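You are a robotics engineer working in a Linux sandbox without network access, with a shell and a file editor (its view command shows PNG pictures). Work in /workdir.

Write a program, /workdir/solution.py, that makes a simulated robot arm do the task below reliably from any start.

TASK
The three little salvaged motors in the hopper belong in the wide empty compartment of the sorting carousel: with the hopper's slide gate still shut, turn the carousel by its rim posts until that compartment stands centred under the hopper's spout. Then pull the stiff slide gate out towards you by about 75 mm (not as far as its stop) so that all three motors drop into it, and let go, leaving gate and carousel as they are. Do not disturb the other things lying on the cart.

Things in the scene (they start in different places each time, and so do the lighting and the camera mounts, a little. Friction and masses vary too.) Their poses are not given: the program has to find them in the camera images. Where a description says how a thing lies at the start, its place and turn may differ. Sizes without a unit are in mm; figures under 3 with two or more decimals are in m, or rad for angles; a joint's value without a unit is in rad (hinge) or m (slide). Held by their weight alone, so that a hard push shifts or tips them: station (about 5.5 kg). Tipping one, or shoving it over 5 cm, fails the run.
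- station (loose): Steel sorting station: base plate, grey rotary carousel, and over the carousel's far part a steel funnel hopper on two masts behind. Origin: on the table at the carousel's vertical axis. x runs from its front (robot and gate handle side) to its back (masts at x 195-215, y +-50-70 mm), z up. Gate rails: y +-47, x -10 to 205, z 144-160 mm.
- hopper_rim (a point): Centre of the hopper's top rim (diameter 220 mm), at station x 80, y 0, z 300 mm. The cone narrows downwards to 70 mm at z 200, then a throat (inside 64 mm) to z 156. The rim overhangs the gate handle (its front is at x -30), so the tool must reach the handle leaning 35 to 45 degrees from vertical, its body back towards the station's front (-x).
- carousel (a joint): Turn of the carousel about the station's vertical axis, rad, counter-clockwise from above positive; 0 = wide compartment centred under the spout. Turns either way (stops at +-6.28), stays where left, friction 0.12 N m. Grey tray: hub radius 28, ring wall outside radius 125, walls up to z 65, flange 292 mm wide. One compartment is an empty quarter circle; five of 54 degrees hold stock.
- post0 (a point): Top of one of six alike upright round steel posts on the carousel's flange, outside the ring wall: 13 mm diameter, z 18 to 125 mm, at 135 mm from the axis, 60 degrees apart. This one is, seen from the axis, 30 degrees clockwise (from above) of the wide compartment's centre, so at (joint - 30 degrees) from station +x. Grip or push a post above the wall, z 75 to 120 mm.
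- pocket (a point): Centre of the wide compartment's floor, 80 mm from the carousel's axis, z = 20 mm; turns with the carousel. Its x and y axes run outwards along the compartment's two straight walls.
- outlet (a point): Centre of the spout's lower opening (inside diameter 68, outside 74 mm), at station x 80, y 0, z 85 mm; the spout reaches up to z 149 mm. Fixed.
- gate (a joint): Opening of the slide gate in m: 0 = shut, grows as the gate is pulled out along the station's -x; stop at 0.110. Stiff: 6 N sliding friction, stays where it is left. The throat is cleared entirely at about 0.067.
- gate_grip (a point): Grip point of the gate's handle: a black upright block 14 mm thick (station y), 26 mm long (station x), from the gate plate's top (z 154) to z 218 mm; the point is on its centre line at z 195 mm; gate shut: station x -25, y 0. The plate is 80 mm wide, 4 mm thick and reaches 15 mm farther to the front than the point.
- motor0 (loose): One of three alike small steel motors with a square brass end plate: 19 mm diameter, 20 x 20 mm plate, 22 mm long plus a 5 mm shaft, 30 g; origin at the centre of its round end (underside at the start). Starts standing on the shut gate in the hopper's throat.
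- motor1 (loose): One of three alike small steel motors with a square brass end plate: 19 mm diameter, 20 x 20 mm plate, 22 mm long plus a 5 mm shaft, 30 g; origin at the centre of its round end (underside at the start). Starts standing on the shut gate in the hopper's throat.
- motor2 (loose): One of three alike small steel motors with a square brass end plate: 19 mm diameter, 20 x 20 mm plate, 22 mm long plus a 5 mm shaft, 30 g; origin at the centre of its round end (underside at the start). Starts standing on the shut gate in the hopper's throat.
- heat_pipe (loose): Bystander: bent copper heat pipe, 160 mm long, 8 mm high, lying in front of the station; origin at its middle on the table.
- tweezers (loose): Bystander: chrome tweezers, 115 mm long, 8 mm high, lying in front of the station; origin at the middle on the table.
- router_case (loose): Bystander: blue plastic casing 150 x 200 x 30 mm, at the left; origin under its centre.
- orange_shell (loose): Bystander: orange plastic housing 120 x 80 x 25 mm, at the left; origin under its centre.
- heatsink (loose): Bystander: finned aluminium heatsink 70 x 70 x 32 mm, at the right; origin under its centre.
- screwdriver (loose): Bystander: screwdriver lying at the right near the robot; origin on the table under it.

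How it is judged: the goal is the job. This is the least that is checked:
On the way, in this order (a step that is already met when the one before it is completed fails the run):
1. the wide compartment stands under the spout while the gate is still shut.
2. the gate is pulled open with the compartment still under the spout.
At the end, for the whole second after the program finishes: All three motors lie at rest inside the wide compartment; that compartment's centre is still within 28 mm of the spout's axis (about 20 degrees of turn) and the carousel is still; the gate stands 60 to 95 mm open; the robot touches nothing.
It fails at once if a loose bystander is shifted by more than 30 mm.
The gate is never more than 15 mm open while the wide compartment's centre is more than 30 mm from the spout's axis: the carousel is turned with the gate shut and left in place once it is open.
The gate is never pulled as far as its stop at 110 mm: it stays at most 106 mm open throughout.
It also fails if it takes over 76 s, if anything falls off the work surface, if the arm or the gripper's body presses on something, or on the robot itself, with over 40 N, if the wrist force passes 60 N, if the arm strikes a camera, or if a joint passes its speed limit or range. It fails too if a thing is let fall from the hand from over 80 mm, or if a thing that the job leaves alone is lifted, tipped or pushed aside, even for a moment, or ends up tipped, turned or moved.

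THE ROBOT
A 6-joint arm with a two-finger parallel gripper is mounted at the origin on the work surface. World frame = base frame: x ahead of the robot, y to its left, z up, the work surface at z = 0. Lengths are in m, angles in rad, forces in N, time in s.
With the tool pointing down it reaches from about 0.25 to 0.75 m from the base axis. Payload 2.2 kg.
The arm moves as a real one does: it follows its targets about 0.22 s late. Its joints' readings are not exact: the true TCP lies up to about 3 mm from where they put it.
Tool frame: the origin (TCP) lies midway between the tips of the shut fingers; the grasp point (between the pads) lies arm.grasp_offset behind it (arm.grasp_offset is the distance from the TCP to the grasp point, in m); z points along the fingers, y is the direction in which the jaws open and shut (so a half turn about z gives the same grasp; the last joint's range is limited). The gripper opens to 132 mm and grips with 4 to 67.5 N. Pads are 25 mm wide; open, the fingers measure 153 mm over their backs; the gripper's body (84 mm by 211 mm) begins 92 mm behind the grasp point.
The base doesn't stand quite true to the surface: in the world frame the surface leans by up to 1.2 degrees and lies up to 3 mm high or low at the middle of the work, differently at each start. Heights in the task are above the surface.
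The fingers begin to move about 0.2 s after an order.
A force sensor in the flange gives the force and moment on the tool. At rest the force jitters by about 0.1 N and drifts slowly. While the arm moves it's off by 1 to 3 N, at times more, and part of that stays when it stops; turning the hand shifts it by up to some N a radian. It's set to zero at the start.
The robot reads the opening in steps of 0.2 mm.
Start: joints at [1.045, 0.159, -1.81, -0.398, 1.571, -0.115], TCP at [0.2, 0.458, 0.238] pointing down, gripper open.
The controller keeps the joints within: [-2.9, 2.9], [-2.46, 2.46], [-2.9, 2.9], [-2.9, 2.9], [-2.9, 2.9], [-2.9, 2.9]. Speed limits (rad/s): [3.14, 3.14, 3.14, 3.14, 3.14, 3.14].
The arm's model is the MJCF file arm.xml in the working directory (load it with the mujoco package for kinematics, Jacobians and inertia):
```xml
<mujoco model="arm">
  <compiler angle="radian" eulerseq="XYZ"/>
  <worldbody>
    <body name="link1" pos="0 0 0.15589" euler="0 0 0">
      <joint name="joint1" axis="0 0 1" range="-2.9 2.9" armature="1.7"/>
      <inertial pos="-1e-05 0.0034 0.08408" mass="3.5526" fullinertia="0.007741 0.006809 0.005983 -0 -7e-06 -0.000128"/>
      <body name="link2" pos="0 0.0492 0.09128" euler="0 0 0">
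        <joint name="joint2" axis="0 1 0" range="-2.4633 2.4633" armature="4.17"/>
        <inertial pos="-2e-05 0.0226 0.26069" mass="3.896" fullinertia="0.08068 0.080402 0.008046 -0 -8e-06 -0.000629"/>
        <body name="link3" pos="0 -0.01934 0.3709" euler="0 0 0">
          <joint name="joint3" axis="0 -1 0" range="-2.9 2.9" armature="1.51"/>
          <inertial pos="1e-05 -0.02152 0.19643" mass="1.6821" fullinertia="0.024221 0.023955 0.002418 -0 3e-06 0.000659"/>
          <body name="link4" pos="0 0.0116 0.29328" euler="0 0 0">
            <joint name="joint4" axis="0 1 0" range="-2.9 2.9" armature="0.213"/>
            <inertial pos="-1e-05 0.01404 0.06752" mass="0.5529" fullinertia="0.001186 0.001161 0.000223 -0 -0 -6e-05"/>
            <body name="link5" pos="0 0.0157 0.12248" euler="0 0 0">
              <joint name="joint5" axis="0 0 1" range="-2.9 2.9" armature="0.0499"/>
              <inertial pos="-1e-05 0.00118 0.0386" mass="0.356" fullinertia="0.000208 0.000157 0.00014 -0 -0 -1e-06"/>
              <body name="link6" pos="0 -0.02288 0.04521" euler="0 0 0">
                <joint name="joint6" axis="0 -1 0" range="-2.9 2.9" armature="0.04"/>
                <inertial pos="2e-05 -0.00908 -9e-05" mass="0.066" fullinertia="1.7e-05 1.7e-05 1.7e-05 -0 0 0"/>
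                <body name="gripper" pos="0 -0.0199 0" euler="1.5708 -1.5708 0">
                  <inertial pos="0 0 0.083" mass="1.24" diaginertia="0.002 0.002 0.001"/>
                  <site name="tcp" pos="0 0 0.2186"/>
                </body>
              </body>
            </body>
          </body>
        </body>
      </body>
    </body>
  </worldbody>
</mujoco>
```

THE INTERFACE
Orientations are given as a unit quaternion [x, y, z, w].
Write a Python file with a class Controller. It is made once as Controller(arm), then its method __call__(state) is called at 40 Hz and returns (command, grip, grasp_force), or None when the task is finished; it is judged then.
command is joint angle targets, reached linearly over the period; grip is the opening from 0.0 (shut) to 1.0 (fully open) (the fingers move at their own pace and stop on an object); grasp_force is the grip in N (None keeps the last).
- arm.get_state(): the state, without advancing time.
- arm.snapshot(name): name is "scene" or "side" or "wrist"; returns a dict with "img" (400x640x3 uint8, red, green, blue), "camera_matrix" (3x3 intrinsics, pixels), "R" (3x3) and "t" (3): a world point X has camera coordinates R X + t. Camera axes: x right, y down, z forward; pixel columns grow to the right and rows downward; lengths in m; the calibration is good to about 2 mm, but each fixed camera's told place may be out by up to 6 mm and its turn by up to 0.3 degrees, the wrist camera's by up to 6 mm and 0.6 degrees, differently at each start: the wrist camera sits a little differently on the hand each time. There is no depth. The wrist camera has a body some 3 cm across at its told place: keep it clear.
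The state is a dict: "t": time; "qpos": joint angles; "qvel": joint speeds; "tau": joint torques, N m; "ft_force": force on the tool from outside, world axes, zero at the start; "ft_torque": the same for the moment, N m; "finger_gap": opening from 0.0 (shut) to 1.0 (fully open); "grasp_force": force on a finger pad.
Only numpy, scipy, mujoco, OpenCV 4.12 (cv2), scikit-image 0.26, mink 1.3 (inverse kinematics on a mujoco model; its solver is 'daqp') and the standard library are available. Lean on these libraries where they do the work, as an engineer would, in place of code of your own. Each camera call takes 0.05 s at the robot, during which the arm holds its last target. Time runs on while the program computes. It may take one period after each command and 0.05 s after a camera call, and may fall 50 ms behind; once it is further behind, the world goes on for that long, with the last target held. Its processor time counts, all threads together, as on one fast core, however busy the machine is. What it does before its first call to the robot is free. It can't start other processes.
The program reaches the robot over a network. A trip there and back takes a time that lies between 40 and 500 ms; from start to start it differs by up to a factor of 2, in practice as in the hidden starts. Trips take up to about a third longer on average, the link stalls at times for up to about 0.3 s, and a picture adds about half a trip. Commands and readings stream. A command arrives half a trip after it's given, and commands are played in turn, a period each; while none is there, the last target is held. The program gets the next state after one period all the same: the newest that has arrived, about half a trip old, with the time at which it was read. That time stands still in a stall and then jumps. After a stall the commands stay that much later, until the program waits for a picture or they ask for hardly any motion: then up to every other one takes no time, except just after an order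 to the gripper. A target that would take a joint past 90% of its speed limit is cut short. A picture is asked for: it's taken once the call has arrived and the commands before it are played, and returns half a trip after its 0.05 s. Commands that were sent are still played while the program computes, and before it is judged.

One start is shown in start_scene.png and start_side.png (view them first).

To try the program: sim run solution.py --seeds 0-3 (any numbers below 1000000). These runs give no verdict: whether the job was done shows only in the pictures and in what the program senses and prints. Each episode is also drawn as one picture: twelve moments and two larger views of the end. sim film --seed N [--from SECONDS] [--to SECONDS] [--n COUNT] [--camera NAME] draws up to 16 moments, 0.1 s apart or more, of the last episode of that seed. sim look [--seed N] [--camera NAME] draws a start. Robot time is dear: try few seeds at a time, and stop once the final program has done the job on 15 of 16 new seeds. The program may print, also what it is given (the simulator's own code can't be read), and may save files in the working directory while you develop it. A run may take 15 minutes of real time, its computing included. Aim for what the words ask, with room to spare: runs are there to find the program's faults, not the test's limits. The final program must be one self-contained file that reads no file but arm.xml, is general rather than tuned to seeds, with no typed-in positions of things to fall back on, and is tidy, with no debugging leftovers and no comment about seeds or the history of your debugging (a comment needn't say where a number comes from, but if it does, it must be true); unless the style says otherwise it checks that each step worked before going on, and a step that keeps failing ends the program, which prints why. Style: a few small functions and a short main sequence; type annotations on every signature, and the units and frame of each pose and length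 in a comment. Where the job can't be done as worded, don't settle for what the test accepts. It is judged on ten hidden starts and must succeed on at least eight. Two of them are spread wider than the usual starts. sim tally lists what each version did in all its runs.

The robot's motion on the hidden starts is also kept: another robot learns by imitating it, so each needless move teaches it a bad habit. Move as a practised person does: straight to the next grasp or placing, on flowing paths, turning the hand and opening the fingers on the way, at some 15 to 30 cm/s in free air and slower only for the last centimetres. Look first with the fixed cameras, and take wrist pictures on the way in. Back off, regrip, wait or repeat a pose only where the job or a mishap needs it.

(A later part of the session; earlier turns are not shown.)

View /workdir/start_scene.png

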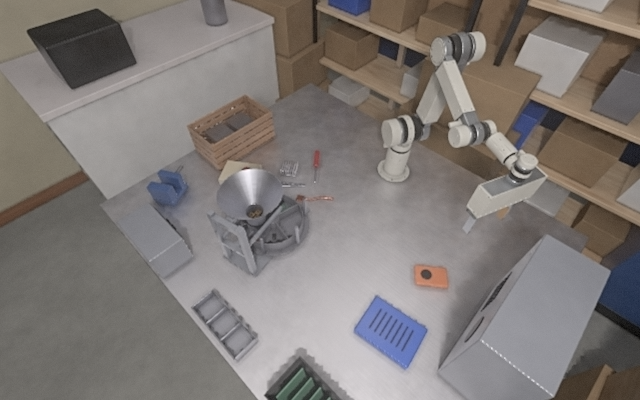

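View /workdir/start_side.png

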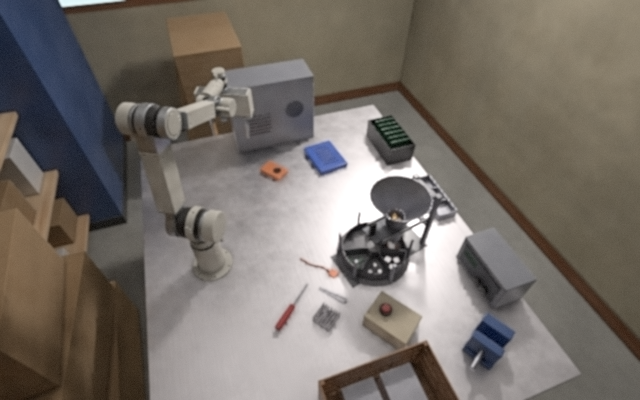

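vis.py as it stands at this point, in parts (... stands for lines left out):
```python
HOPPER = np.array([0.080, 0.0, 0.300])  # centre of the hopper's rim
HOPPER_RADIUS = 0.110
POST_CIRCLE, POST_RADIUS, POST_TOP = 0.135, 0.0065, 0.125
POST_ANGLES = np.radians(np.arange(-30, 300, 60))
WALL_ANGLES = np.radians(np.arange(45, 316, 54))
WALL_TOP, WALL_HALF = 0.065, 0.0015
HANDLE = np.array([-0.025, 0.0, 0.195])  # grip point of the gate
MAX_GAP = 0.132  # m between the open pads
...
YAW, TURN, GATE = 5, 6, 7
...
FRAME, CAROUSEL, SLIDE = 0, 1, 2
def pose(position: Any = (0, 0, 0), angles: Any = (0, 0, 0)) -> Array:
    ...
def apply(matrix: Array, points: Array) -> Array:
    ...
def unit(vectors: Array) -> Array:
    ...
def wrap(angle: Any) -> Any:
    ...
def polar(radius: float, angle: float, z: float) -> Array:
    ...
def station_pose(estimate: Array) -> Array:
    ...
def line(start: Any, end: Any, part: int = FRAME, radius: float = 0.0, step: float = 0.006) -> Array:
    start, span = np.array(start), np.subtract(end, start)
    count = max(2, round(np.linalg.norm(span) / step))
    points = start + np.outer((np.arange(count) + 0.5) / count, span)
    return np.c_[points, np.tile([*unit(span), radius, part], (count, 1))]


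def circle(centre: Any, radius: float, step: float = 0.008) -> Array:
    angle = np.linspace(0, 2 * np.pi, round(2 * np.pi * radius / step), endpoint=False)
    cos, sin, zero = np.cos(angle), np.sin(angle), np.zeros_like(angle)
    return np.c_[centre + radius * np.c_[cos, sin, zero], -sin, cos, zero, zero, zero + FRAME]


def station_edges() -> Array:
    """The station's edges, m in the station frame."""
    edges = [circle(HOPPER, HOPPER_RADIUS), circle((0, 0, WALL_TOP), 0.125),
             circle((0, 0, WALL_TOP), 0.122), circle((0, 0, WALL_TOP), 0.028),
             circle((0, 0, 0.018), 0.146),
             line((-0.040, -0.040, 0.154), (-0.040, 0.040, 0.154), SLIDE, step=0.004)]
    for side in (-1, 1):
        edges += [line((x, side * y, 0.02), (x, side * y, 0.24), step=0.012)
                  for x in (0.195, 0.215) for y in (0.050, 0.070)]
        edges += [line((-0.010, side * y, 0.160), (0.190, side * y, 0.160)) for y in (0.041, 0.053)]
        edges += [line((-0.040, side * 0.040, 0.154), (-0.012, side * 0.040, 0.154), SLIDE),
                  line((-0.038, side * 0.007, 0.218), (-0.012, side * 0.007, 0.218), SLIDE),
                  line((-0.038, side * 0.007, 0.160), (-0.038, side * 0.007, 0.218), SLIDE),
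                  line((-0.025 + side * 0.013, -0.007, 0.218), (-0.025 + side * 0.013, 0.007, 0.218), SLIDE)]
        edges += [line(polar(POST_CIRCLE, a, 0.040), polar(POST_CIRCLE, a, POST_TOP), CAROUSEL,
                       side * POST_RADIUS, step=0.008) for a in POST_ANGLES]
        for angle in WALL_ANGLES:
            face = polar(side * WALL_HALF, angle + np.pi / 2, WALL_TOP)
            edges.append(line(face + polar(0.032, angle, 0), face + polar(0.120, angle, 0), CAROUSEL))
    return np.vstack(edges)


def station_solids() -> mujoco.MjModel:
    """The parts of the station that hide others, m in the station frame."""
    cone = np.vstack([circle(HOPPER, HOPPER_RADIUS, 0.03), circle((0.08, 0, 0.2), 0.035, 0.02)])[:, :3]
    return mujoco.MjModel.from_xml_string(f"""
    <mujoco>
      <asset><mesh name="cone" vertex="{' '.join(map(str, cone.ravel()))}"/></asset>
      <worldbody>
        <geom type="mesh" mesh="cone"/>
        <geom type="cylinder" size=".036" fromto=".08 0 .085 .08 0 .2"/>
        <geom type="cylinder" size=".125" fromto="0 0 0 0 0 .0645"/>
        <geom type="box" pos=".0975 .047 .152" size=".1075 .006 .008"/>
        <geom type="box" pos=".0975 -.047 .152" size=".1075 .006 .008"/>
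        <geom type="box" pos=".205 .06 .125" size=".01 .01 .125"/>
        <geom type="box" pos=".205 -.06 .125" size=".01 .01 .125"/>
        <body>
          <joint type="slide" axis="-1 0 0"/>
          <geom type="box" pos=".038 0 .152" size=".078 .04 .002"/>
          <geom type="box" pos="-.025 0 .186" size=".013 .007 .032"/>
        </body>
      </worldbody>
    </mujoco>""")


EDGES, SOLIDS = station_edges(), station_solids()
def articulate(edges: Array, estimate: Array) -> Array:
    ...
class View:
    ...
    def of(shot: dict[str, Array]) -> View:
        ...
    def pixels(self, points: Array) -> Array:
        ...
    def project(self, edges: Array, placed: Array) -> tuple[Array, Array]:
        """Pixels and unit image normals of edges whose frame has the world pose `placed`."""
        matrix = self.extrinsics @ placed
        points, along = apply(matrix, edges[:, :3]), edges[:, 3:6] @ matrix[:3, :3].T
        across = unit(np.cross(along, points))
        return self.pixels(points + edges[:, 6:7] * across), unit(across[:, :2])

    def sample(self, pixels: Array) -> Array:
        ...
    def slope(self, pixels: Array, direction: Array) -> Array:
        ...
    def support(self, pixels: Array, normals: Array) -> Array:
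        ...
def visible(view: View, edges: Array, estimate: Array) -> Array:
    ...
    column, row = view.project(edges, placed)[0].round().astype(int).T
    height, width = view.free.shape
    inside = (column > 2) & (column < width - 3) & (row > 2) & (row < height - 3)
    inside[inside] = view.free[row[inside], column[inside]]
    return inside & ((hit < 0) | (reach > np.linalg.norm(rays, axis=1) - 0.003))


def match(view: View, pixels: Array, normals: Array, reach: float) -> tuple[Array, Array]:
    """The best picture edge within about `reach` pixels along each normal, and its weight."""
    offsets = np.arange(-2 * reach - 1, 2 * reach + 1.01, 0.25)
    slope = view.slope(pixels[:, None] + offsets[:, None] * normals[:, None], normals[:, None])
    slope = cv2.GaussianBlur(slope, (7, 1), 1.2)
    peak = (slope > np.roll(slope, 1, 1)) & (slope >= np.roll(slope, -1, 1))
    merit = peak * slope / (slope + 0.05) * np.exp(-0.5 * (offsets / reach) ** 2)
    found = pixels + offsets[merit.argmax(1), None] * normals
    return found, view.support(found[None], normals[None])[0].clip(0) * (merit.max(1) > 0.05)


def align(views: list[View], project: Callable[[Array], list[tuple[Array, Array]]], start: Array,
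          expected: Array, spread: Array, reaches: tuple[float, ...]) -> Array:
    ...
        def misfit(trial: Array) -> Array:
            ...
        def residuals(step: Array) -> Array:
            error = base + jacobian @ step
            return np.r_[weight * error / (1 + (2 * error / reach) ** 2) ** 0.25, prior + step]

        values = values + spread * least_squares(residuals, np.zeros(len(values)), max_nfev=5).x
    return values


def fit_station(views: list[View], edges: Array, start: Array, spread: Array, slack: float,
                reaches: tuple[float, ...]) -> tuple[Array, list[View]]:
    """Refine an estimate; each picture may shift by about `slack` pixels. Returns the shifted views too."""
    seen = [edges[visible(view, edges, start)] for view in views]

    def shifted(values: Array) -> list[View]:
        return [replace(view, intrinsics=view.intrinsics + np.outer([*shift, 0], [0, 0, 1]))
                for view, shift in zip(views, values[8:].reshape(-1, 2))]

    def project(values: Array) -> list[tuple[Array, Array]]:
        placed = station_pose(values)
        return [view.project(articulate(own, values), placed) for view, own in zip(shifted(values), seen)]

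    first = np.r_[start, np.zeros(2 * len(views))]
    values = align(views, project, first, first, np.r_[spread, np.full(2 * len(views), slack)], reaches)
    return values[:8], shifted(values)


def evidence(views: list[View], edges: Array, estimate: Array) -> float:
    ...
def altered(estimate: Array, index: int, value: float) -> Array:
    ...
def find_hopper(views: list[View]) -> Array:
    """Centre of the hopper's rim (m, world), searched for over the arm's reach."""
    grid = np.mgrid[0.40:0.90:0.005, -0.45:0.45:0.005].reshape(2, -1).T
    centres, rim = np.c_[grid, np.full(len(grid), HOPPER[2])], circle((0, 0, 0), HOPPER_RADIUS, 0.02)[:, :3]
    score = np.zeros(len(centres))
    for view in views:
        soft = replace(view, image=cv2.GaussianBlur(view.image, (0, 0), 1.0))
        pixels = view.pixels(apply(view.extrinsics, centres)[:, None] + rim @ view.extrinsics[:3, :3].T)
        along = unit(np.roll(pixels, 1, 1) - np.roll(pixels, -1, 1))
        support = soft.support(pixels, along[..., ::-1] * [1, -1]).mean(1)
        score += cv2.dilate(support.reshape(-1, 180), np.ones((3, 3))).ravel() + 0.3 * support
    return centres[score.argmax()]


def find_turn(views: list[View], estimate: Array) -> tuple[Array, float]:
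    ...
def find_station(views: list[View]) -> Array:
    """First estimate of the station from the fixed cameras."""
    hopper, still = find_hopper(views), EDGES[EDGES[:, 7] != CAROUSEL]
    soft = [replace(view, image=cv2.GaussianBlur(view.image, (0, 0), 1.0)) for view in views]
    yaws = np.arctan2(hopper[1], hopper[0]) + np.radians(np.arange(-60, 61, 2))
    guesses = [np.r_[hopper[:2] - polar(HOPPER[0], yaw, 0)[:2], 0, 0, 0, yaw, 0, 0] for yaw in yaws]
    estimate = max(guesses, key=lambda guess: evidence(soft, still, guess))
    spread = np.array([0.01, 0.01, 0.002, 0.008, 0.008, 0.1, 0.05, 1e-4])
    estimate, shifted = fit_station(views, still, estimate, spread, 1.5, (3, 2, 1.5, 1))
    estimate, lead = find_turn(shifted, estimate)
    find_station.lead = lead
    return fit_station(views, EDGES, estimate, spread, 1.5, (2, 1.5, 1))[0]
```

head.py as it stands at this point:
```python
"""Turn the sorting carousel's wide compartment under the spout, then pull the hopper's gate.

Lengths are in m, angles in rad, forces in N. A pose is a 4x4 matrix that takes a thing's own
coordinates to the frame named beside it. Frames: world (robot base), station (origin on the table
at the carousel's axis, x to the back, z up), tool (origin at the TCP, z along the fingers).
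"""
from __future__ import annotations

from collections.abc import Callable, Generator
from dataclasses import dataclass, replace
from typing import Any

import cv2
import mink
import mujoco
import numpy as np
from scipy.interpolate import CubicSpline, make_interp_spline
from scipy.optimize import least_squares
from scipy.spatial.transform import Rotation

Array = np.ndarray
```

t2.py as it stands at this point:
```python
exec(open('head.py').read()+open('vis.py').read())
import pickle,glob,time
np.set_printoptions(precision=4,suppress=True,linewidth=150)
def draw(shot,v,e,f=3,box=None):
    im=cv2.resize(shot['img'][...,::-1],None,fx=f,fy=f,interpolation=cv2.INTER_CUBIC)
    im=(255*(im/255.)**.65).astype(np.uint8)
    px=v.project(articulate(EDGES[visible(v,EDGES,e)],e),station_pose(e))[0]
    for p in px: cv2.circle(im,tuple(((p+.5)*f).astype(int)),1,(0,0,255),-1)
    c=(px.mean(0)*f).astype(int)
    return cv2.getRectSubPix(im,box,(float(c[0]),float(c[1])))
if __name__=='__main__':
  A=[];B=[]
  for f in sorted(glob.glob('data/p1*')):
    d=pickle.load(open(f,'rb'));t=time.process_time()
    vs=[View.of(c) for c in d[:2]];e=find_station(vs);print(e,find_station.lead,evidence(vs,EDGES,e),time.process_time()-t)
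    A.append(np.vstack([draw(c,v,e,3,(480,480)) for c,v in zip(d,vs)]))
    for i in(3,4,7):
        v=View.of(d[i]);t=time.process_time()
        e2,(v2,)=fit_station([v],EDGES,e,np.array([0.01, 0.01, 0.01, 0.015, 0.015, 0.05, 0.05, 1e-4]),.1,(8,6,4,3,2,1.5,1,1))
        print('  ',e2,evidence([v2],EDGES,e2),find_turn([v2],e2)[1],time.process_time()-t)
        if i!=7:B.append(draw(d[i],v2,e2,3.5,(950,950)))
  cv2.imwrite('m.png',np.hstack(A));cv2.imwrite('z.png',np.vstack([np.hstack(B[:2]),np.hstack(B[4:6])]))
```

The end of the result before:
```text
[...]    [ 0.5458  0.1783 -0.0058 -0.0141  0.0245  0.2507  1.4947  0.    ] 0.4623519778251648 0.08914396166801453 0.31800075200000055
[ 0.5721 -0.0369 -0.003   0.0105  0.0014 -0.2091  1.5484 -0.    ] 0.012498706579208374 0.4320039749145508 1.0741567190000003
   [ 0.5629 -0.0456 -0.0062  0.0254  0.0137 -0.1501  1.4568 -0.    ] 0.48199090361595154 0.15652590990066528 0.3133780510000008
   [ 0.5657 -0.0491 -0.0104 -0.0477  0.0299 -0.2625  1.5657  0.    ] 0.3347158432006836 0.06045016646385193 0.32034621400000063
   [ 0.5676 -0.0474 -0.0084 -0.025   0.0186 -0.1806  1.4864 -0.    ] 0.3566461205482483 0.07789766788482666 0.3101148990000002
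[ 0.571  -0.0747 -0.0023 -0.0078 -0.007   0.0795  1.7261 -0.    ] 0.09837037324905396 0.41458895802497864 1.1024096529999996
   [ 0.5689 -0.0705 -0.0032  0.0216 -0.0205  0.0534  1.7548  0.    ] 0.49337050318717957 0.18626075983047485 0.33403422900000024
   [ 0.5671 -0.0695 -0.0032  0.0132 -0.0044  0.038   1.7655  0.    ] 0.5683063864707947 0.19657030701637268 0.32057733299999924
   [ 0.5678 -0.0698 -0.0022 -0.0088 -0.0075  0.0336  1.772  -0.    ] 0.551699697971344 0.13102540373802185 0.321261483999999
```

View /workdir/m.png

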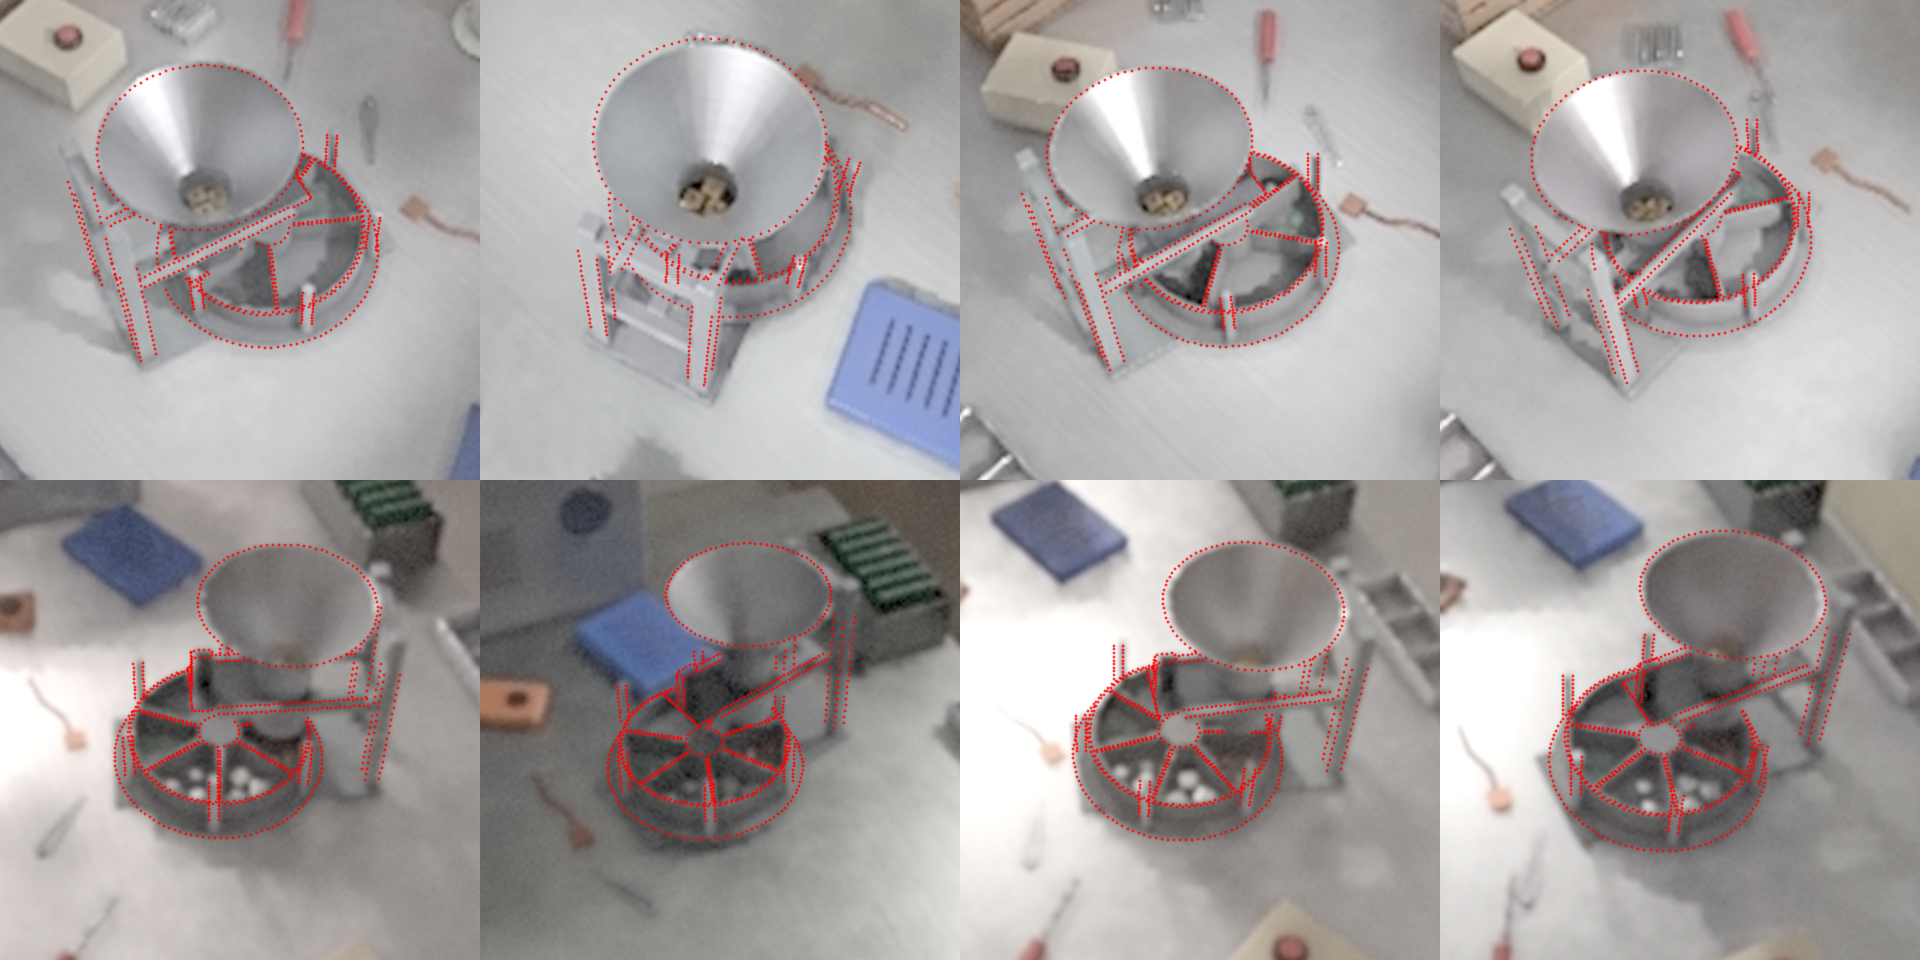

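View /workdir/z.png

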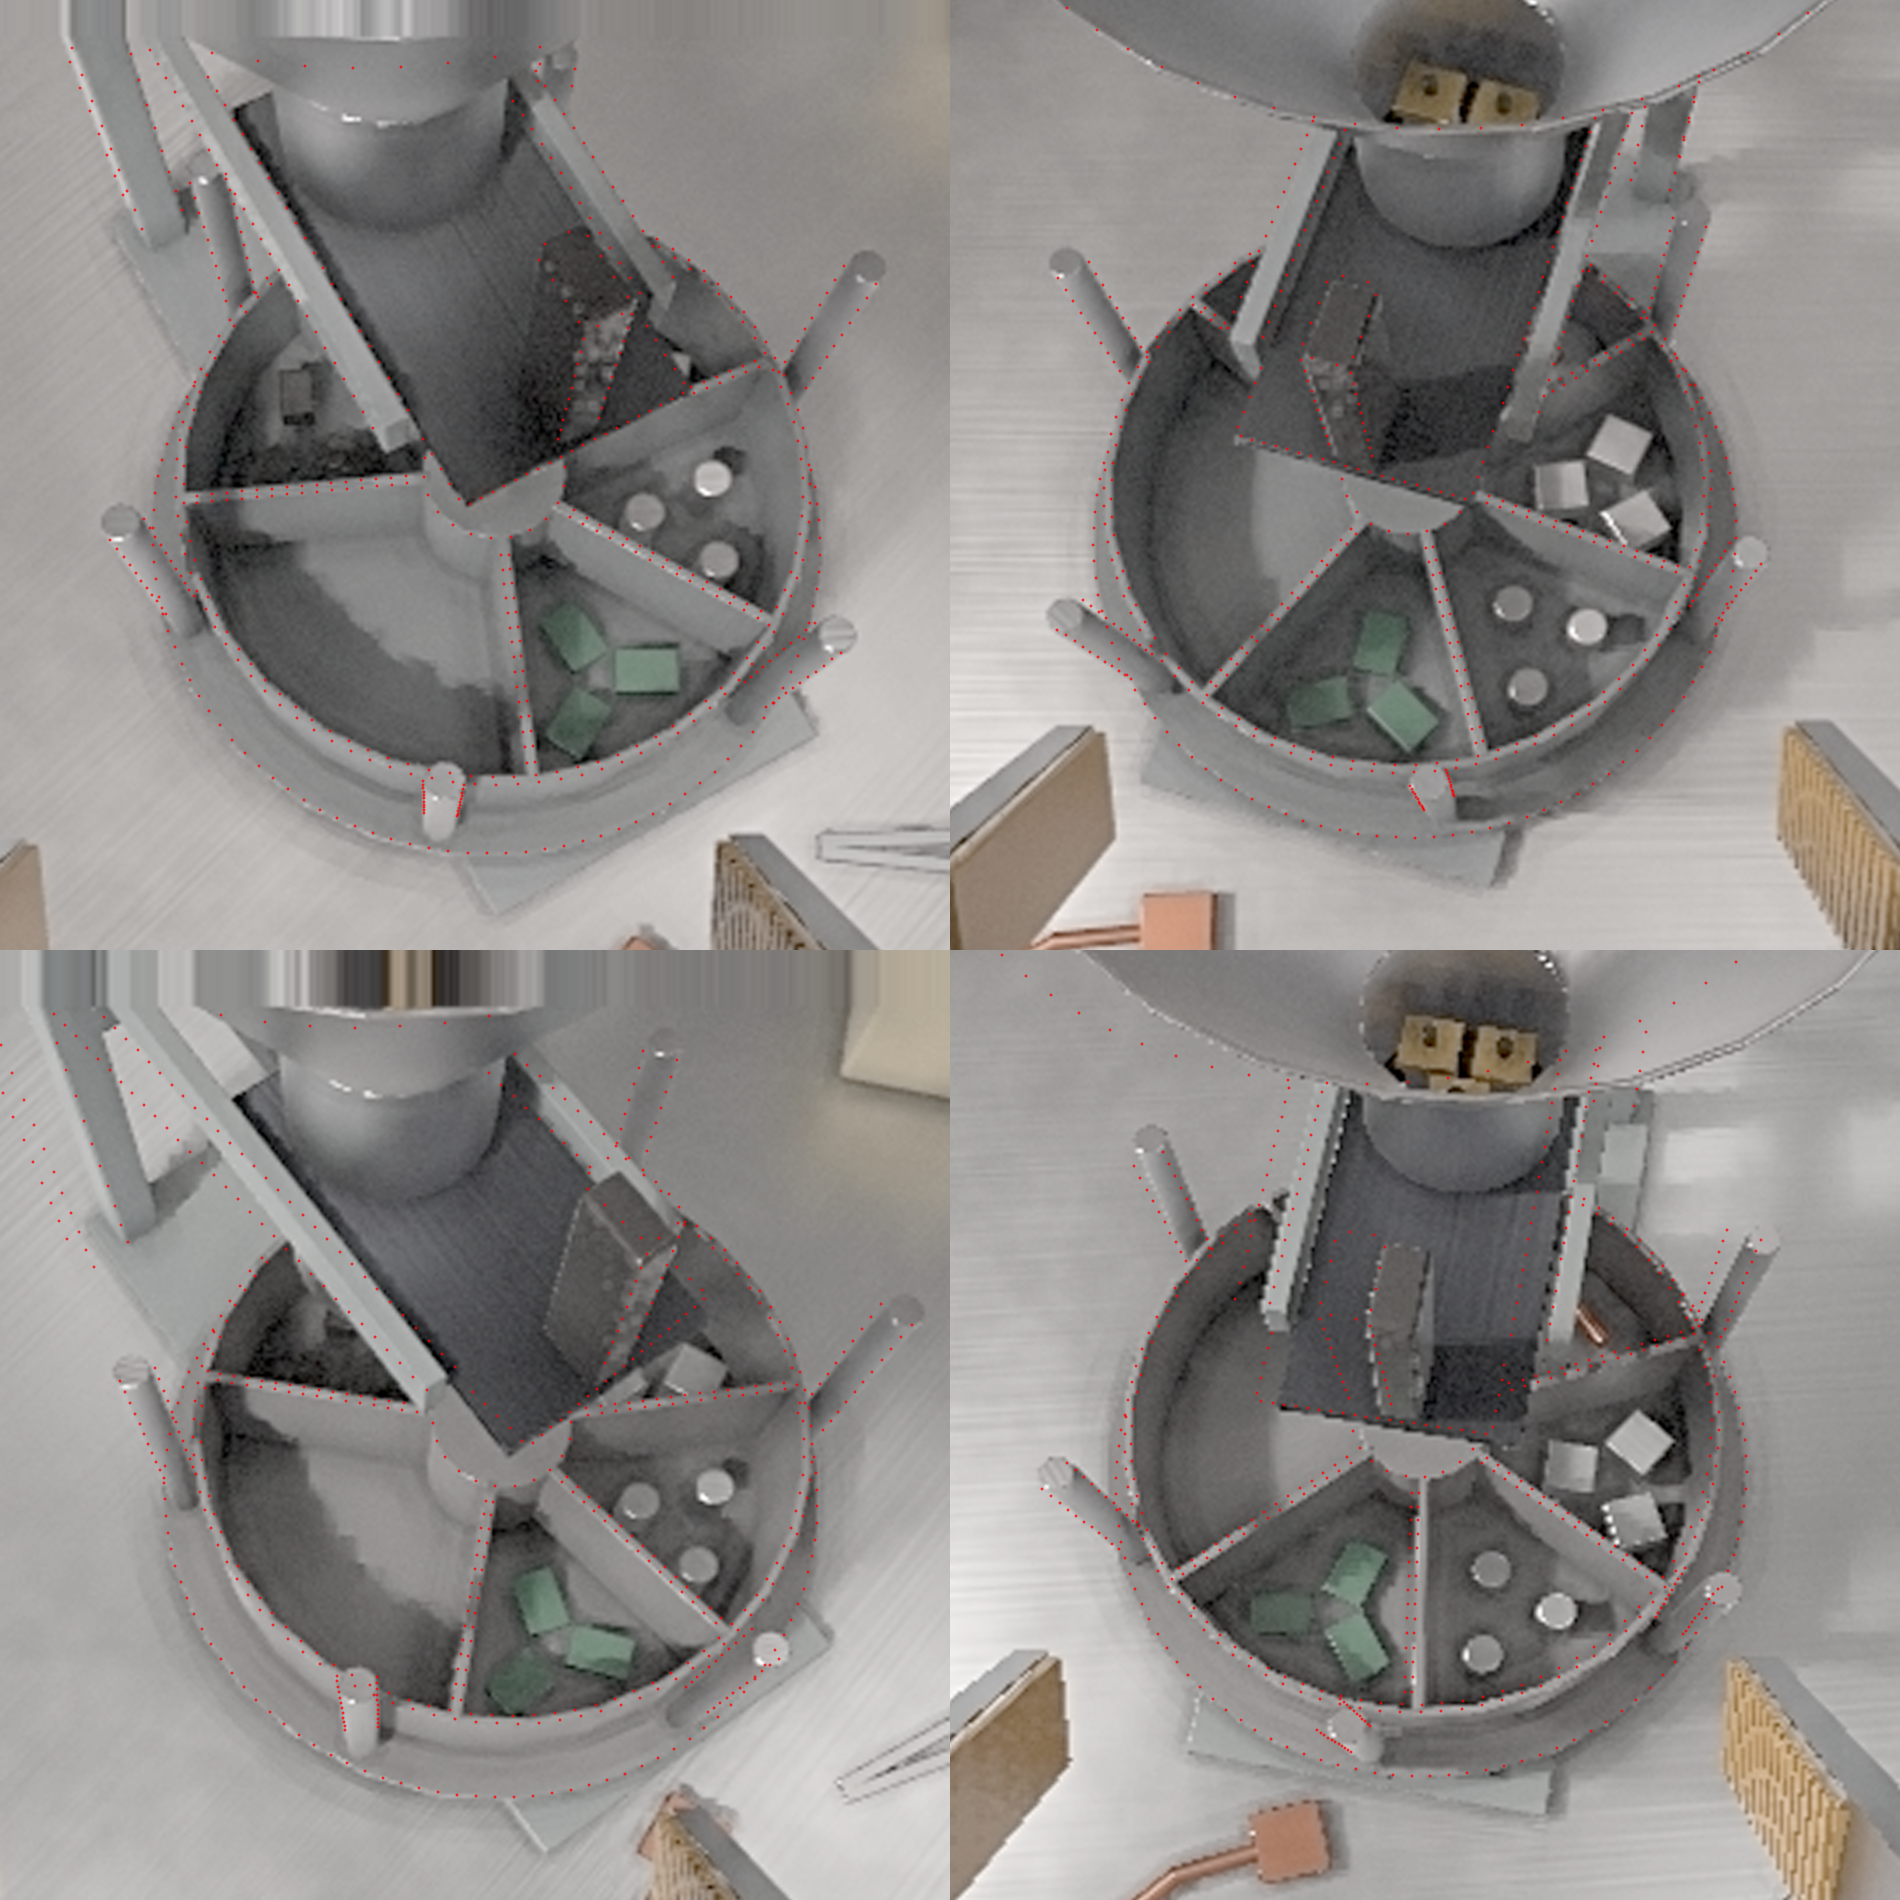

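```bash
cd /workdir; python - <<'E'
s=open('vis.py').read()
a=s.index('def match(');b=s.index('def fit_station(')
s=s[:a]+'''def edge_profiles(view: View, pixels: Array, normals: Array, offsets: Array) -> Array:
    """For each sample, the support of the picture's edges at these offsets (pixels) along its normal."""
    places, normals = pixels[:, None] + offsets[:, None] * normals[:, None], normals[:, None]
    slope = cv2.GaussianBlur(view.slope(places, normals), (5, 1), 0.8)
    peak = (slope > np.roll(slope, 1, 1)) & (slope >= np.roll(slope, -1, 1))
    peak[:, [0, -1]] = False
    return peak * view.support(places, normals).clip(0) * slope / (slope + 0.02)


def align(views: list[View], project: Callable[[Array], list[tuple[Array, Array]]], start: Array,
          expected: Array, spread: Array, search: bool) -> Array:
    """Parameters that lay the projected edges on the pictures' edges, given a Gaussian prior.

    With `search`, a global search over three spreads comes before the local steps.
    """
    values = start
    for reach, blur in [(24, 3.0)] * search + [(5, 1.5), (4, 1.0), (4, 0.7)]:  # pixels
        drawn, offsets = project(values), np.arange(-reach, reach + 0.01, 0.5)
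        pixels, normals = map(np.vstack, zip(*drawn))
        moved = [np.vstack([p for p, _ in project(values + step)]) for step in np.diag(0.01 * spread)]
        jacobian = 100 * ((np.array(moved) - pixels) * normals).sum(2).T  # pixels per spread
        profiles = np.vstack([edge_profiles(view, *own, offsets) for view, own in zip(views, drawn)])
        prior = (values - expected) / spread
        if reach > 5:
            step = search_step(profiles, offsets, jacobian, prior, blur)
        else:
            step = local_step(profiles, offsets, jacobian, prior, blur)
        values = values + spread * step
    return values


def search_step(profiles: Array, offsets: Array, jacobian: Array, prior: Array, blur: float) -> Array:
    """The step (in spreads) that puts most samples within `blur` pixels of an edge."""
    tent = -abs(np.arange(-blur, blur + 0.01, 0.5))[None] / blur
    near = grey_dilation(profiles, structure=tent).clip(0)
    near[:, [0, -1]] = 0
    middle = np.arange(len(near))[:, None] * len(offsets)

    def cost(steps: Array) -> Array:
        index = (2 * (jacobian @ steps - offsets[0]) + 0.5).astype(int).clip(0, len(offsets) - 1)
        return ((prior[:, None] + steps) ** 2).sum(0) - near.ravel()[middle + index].sum(0)

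    return differential_evolution(cost, np.c_[-3 - prior, 3 - prior], strategy="rand1bin", popsize=12,
                                  maxiter=90, mutation=(0.3, 0.7), recombination=0.9, tol=0, polish=False,
                                  vectorized=True, updating="deferred", seed=0).x


def local_step(profiles: Array, offsets: Array, jacobian: Array, prior: Array, blur: float) -> Array:
    """The step (in spreads) towards the edges within about `blur` pixels, by reweighted least squares."""
    step = np.zeros(len(prior))
    for _ in range(12):
        weight = profiles * np.exp(-0.5 * ((offsets - (jacobian @ step)[:, None]) / blur) ** 2)
        weight *= 0.5 / (weight.sum(1, keepdims=True) + 0.3)
        step = np.linalg.solve(jacobian.T * weight.sum(1) @ jacobian + np.eye(len(prior)),
                               jacobian.T @ (weight @ offsets) - prior)
    return step


'''+s[b:]
s=s.replace("reaches: tuple[float, ...]) -> tuple[Array, list","search: bool) -> tuple[Array, list")
s=s.replace("values = align(views, project, first, first, np.r_[spread, np.full(2 * len(views), slack)], reaches)",
"level = first.copy()\n    level[2:5] = 0\n    values = align(views, project, first, level, np.r_[spread, np.full(2 * len(views), slack)], search)")
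s=s.replace("(3, 2, 1.5, 1))","True)").replace("1.5, (2, 1.5, 1))","1.5, False)").replace("(0.041, 0.053)","(0.043, 0.051)").replace(".1075 .006",".1075 .004")
s=s.replace("    estimate, shifted = fit","    estimate, shifted = fit").replace("return fit_station(views, EDGES, estimate, spread","return fit_station(shifted, EDGES, estimate, spread")
open('vis.py','w').write(s)
s=open('head.py').read().replace("from scipy.optimize import least_squares","from scipy.ndimage import grey_dilation\nfrom scipy.optimize import differential_evolution");open('head.py','w').write(s)
s=open('t2.py').read().replace("(8,6,4,3,2,1.5,1,1)","True").replace("0.01, 0.01, 0.01, 0.015, 0.015, 0.05, 0.05","0.007, 0.007, 0.005, 0.012, 0.012, 0.03, 0.04");open('t2.py','w').write(s)
E
OMP_NUM_THREADS=1 python t2.py
```

View /workdir/z.png

```text
[ 0.5268  0.0214 -0.0015  0.0038  0.0021 -0.2956  1.9677 -0.    ] 0.1570129692554474 0.44900450110435486 1.104032897
   [ 0.5321  0.0241  0.0005  0.0167 -0.0081 -0.296   1.9562 -0.    ] 0.5421766638755798 0.2014915645122528 0.351435704
   [ 0.5296  0.0229 -0.001   0.0162  0.011  -0.2959  1.9544  0.    ] 0.5739463567733765 0.17512738704681396 0.34952736400000006
   [ 0.5301  0.0208  0.001   0.0111  0.0153 -0.2981  1.959  -0.    ] 0.5486566424369812 0.15752050280570984 0.36803623200000013
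[ 0.5508  0.1744 -0.0007 -0.0087  0.0176  0.2682  0.4641 -0.    ] 0.0017322003841400146 0.2972153127193451 1.0723769130000003
   [ 0.5516  0.1828 -0.004   0.0087  0.0189  0.2644  0.5376  0.    ] 0.4508652687072754 0.21369802951812744 0.35825844799999995
   [ 0.5472  0.1815 -0.0058  0.0002  0.0305  0.2631  0.5475 -0.    ] 0.5105947852134705 0.18028077483177185 0.347794103
   [ 0.5464  0.178  -0.0048 -0.0102  0.0214  0.2573  0.5452 -0.    ] 0.5127012133598328 0.07014277577400208 0.3693520619999999
[ 0.5666 -0.0453 -0.0014  0.0048 -0.0034 -0.2231  2.5255  0.    ] 0.0033271610736846924 0.32470813393592834 1.0982129409999999
   [ 0.5637 -0.0461 -0.0057  0.0178 -0.0026 -0.2589  2.4945  0.    ] 0.479549765586853 0.20014643669128418 0.37400124400000045
   [ 0.5649 -0.048  -0.0068  0.0153  0.012  -0.2572  2.5068 -0.    ] 0.4284045696258545 0.15679872035980225 0.35288463499999967
   [ 0.5688 -0.048  -0.0066  0.0091  0.0043 -0.2673  2.5198 -0.    ] 0.44547268748283386 0.09507328271865845 0.35113636500000034
[ 0.5638 -0.075  -0.0008 -0.0071 -0.0058  0.0614  1.7525 -0.    ] 0.09115129709243774 0.3520364761352539 1.068545531999999
   [ 0.569  -0.0693 -0.0015  0.0196 -0.0213  0.0411  1.7631 -0.    ] 0.5631521940231323 0.14185041189193726 0.36560775000000056
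   [ 0.5672 -0.0695 -0.002   0.0115 -0.0093  0.0465  1.7556  0.    ] 0.5787816643714905 0.24075546860694885 0.35746359799999894
   [ 0.5676 -0.0693 -0.0018  0.0016 -0.0052  0.0334  1.7722  0.    ] 0.6282904744148254 0.18796610832214355 0.33699523900000017
```

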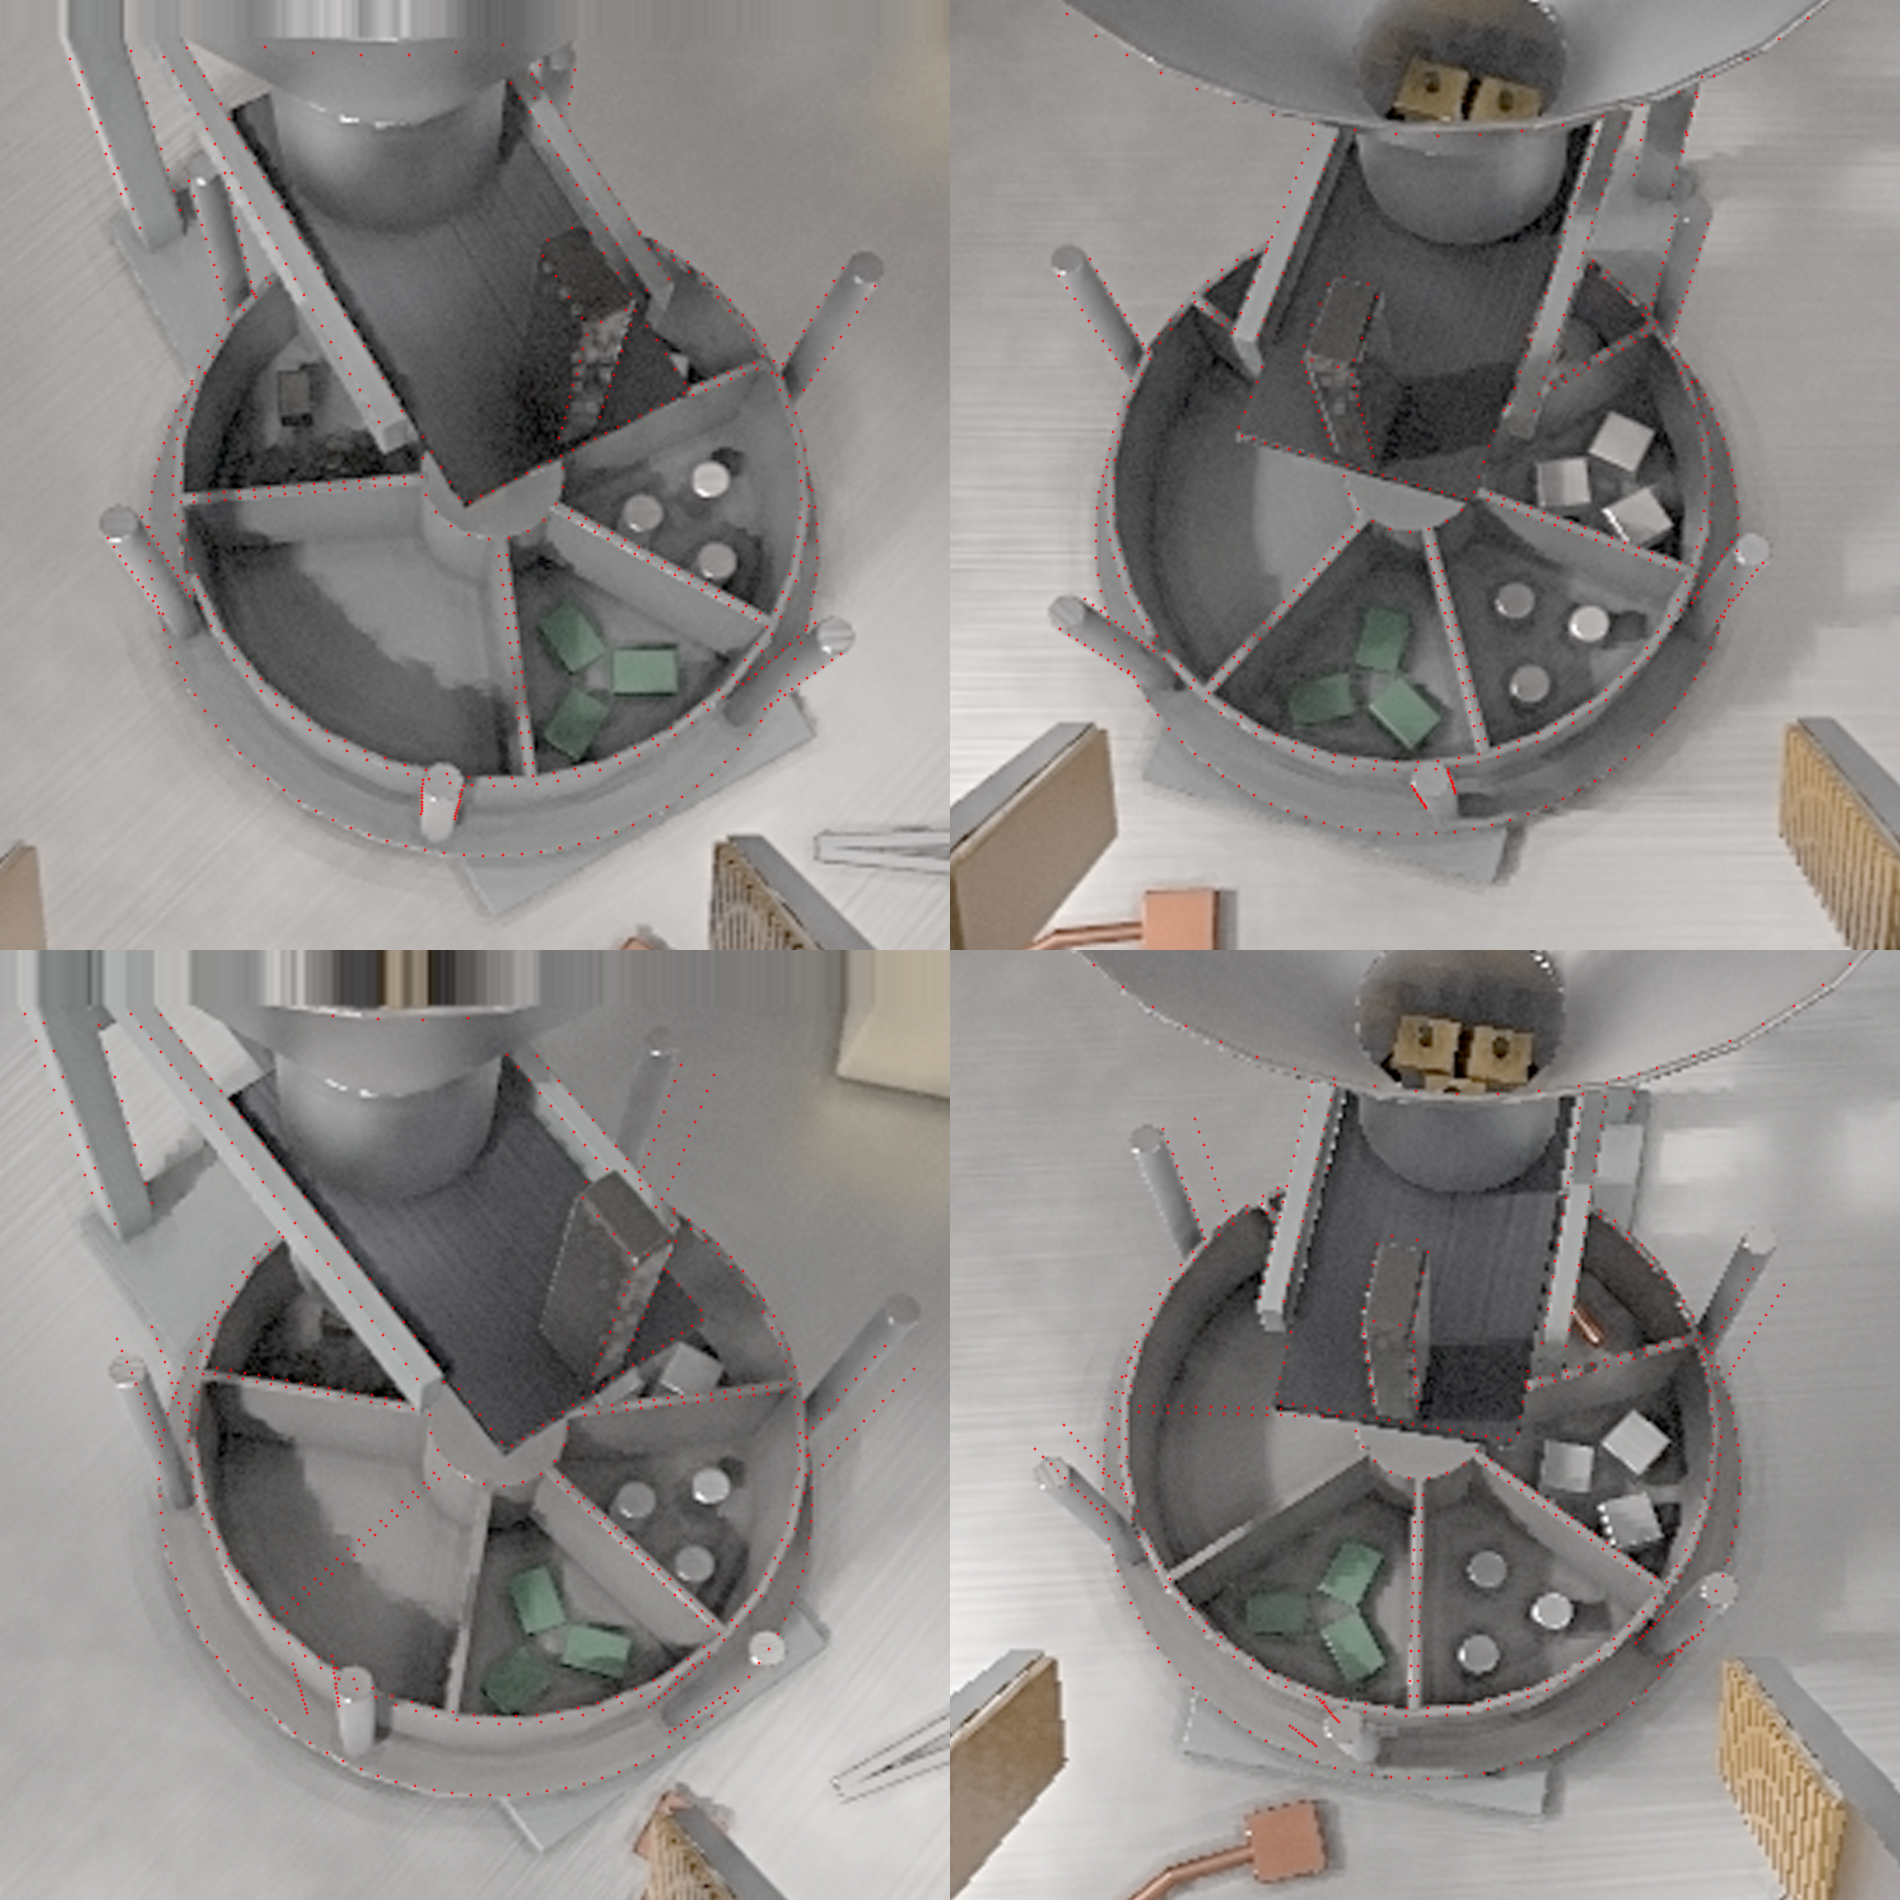

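```bash
cd /workdir; python - <<'E'
s=open('vis.py').read()
s=s.replace('''        return self.pixels(points + edges[:, 6:7] * across), unit(across[:, :2])''','''        # Blur makes a thin bar look no narrower than a certain number of pixels.
        radius = np.maximum(abs(edges[:, 6:7]), 1.2 * points[:, 2:] / self.intrinsics[0, 0])
        return self.pixels(points + np.sign(edges[:, 6:7]) * radius * across), unit(across[:, :2])''')
s=s.replace("radius: float, step: float = 0.008)","radius: float, bar: float = 0.0, step: float = 0.008)").replace("-sin, cos, zero, zero, zero + FRAME","-sin, cos, zero, zero + bar, zero + FRAME")
s=s.replace("HOPPER_RADIUS, 0.03)","HOPPER_RADIUS, step=0.03)").replace("0.035, 0.02)","0.035, step=0.02)").replace("HOPPER_RADIUS, 0.02)","HOPPER_RADIUS, step=0.02)")
s=s.replace('''circle((0, 0, WALL_TOP), 0.125),
             circle((0, 0, WALL_TOP), 0.122), circle''','circle')
s=s.replace('''        for angle in WALL_ANGLES:
            face = polar(side * WALL_HALF, angle + np.pi / 2, WALL_TOP)
            edges.append(line(face + polar(0.032, angle, 0), face + polar(0.120, angle, 0), CAROUSEL))
''','''        edges += [line(polar(0.032, a, WALL_TOP), polar(0.120, a, WALL_TOP), CAROUSEL, side * WALL_HALF)
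                  for a in WALL_ANGLES]
        edges.append(circle((0, 0, WALL_TOP), 0.1235, side * WALL_HALF))
''')
open('vis.py','w').write(s)
E
cat > t3.py <<'E'
from t2 import *
F=[]
still=EDGES[EDGES[:,7]!=CAROUSEL];sp=np.array([0.007, 0.007, 0.005, 0.012, 0.012, 0.03, 0.04, 1e-4])
for f in sorted(glob.glob('data/p1*')):
    d=pickle.load(open(f,'rb'))
    vs=[View.of(c) for c in d[:2]];e=find_station(vs);print(e,find_station.lead,evidence(vs,EDGES,e))
    for i in(3,4,7):
        v=View.of(d[i])
        e2,_=fit_station([v],still,e,sp,.1,True);e2,l=find_turn([v],e2);e2,_=fit_station([v],EDGES,e2,sp,.1,False)
        print('  ',e2,evidence([v],EDGES,e2),l);F.append((v,e2))
def scan(name,fn,vals):
    sc=[]
    for x in vals:
        E=fn(x);s=[]
        for v,e in F:
            p,n=v.project(articulate(E,e),station_pose(e));m=visible(v,E,e)
            s+=list((v.slope(p[None],n[None])*v.support(p[None],n[None]).clip(0))[0][m])
        sc.append(np.mean(s) if s else 0)
    print(name,' '.join(f'{x*1e3:.1f}:{s*1e3:.0f}' for x,s in zip(vals,sc)))
two=lambda f:(lambda x:np.vstack([f(x,1),f(x,-1)]))
scan('rail y',two(lambda y,s:line((-.01,s*y,.1605),(.12,s*y,.1605))),np.arange(.036,.058,.001))
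scan('rim r',lambda r:circle(HOPPER,r),np.arange(.106,.114,.0005))
scan('ring r',lambda r:np.vstack([circle((0,0,.065),r,s*.0015) for s in(1,-1)]),np.arange(.120,.128,.0005))
scan('flange z',lambda z:circle((0,0,z),.146),np.arange(.006,.03,.002))
scan('base x',lambda x:line((x,-.07,.008),(x,.07,.008)),np.arange(-.17,-.135,.002))
scan('base y',two(lambda y,s:line((-.145,s*y,.008),(-.12,s*y,.008))),np.arange(.07,.1,.002))
scan('base yb',two(lambda y,s:line((.13,s*y,.008),(.2,s*y,.008))),np.arange(.07,.1,.002))
scan('base xb',lambda x:line((x,-.08,.008),(x,.08,.008)),np.arange(.2,.25,.002))
scan('plate x',lambda x:line((x,-.04,.154),(x,.04,.154)),np.arange(-.045,-.035,.001))
E
OMP_NUM_THREADS=1 python t3.py
```

```text
[ 0.5296  0.024  -0.0004  0.009   0.0094 -0.3145  1.9756 -0.    ] 0.12102723121643066 0.4182555675506592
   [ 0.5321  0.0244  0.0003  0.0193 -0.0074 -0.2957  1.9563 -0.    ] 0.5528523921966553 0.18650135397911072
   [ 0.5292  0.0229 -0.0003  0.0178  0.0176 -0.2988  1.9574 -0.    ] 0.5764465928077698 0.20840221643447876
   [ 0.53    0.0211  0.001   0.0123  0.0162 -0.2976  1.9588  0.    ] 0.5607439279556274 0.12510550022125244
[ 0.5518  0.175  -0.0008 -0.0035  0.011   0.2687  1.4789 -0.    ] 0.03942149877548218 0.3008568584918976
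   [ 0.5514  0.1829 -0.0038  0.0079  0.0191  0.2632  1.4839  0.    ] 0.5629717111587524 0.21450206637382507
   [ 0.5469  0.1813 -0.0052 -0.0007  0.0306  0.2598  1.4885 -0.    ] 0.5871224403381348 0.17895832657814026
   [ 0.5463  0.178  -0.0046 -0.0102  0.0215  0.257   1.4882  0.    ] 0.5428822636604309 0.07124382257461548
[ 0.5684 -0.0402 -0.0011  0.0125  0.0075 -0.2422  1.5711 -0.    ] 0.08560770750045776 0.3543561100959778
   [ 0.5637 -0.0452 -0.0055  0.0189 -0.0043 -0.2632  1.5709  0.    ] 0.571311354637146 0.2510034739971161
   [ 0.5645 -0.0478 -0.0063  0.0158  0.0114 -0.2578  1.5643 -0.    ] 0.508364200592041 0.1456947922706604
   [ 0.5684 -0.0483 -0.0057  0.0107  0.0042 -0.2657  1.5744 -0.    ] 0.513481616973877 0.10744112730026245
[ 0.5653 -0.0709 -0.0007  0.0018 -0.0051  0.0508  1.7614  0.    ] 0.11310607194900513 0.3453425467014313
   [ 0.569  -0.0693 -0.0016  0.0194 -0.0219  0.0408  1.7626  0.    ] 0.5681954026222229 0.14934036135673523
   [ 0.5673 -0.0693 -0.002   0.0121 -0.0094  0.0449  1.7567  0.0001] 0.5881004929542542 0.23268616199493408
   [ 0.5675 -0.0692 -0.0015  0.0033 -0.0042  0.0338  1.7722  0.    ] 0.6311424374580383 0.18419167399406433
rail y 36.0:40 37.0:46 38.0:65 39.0:75 40.0:73 41.0:74 42.0:183 43.0:312 44.0:221 45.0:52 46.0:4 47.0:2 48.0:2 49.0:8 50.0:57 51.0:117 52.0:84 53.0:23 54.0:13 55.0:15 56.0:19 57.0:29 58.0:34
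rim r 106.0:16 106.5:25 107.0:44 107.5:74 108.0:96 108.5:77 109.0:83 109.5:126 110.0:118 110.5:64 111.0:37 111.5:25 112.0:23 112.5:17 113.0:16 113.5:11 114.0:6
ring r 120.0:116 120.5:98 121.0:83 121.5:88 122.0:115 122.5:145 123.0:159 123.5:146 124.0:114 124.5:77 125.0:57 125.5:54 126.0:56 126.5:58 127.0:56 127.5:47 128.0:37
flange z 6.0:28 8.0:31 10.0:33 12.0:36 14.0:39 16.0:44 18.0:46 20.0:45 22.0:41 24.0:37 26.0:34 28.0:31
base x -170.0:5 -168.0:5 -166.0:4 -164.0:5 -162.0:5 -160.0:6 -158.0:8 -156.0:22 -154.0:26 -152.0:49 -150.0:65 -148.0:22 -146.0:16 -144.0:21 -142.0:20 -140.0:22 -138.0:22 -136.0:20
base y 70.0:1 72.0:1 74.0:1 76.0:6 78.0:40 80.0:50 82.0:19 84.0:34 86.0:31 88.0:17 90.0:10 92.0:9 94.0:2 96.0:3 98.0:3
base yb 70.0:24 72.0:7 74.0:6 76.0:12 78.0:37 80.0:70 82.0:43 84.0:39 86.0:31 88.0:49 90.0:29 92.0:13 94.0:6 96.0:3 98.0:3
base xb 200.0:26 202.0:13 204.0:8 206.0:7 208.0:5 210.0:8 212.0:3 214.0:2 216.0:5 218.0:42 220.0:94 222.0:46 224.0:31 226.0:41 228.0:7 230.0:10 232.0:3 234.0:3 236.0:4 238.0:15 240.0:7 242.0:1 244.0:1 246.0:1 248.0:9
plate x -45.0:11 -44.0:26 -43.0:70 -42.0:123 -41.0:173 -40.0:152 -39.0:55 -38.0:35 -37.0:24 -36.0:25
```

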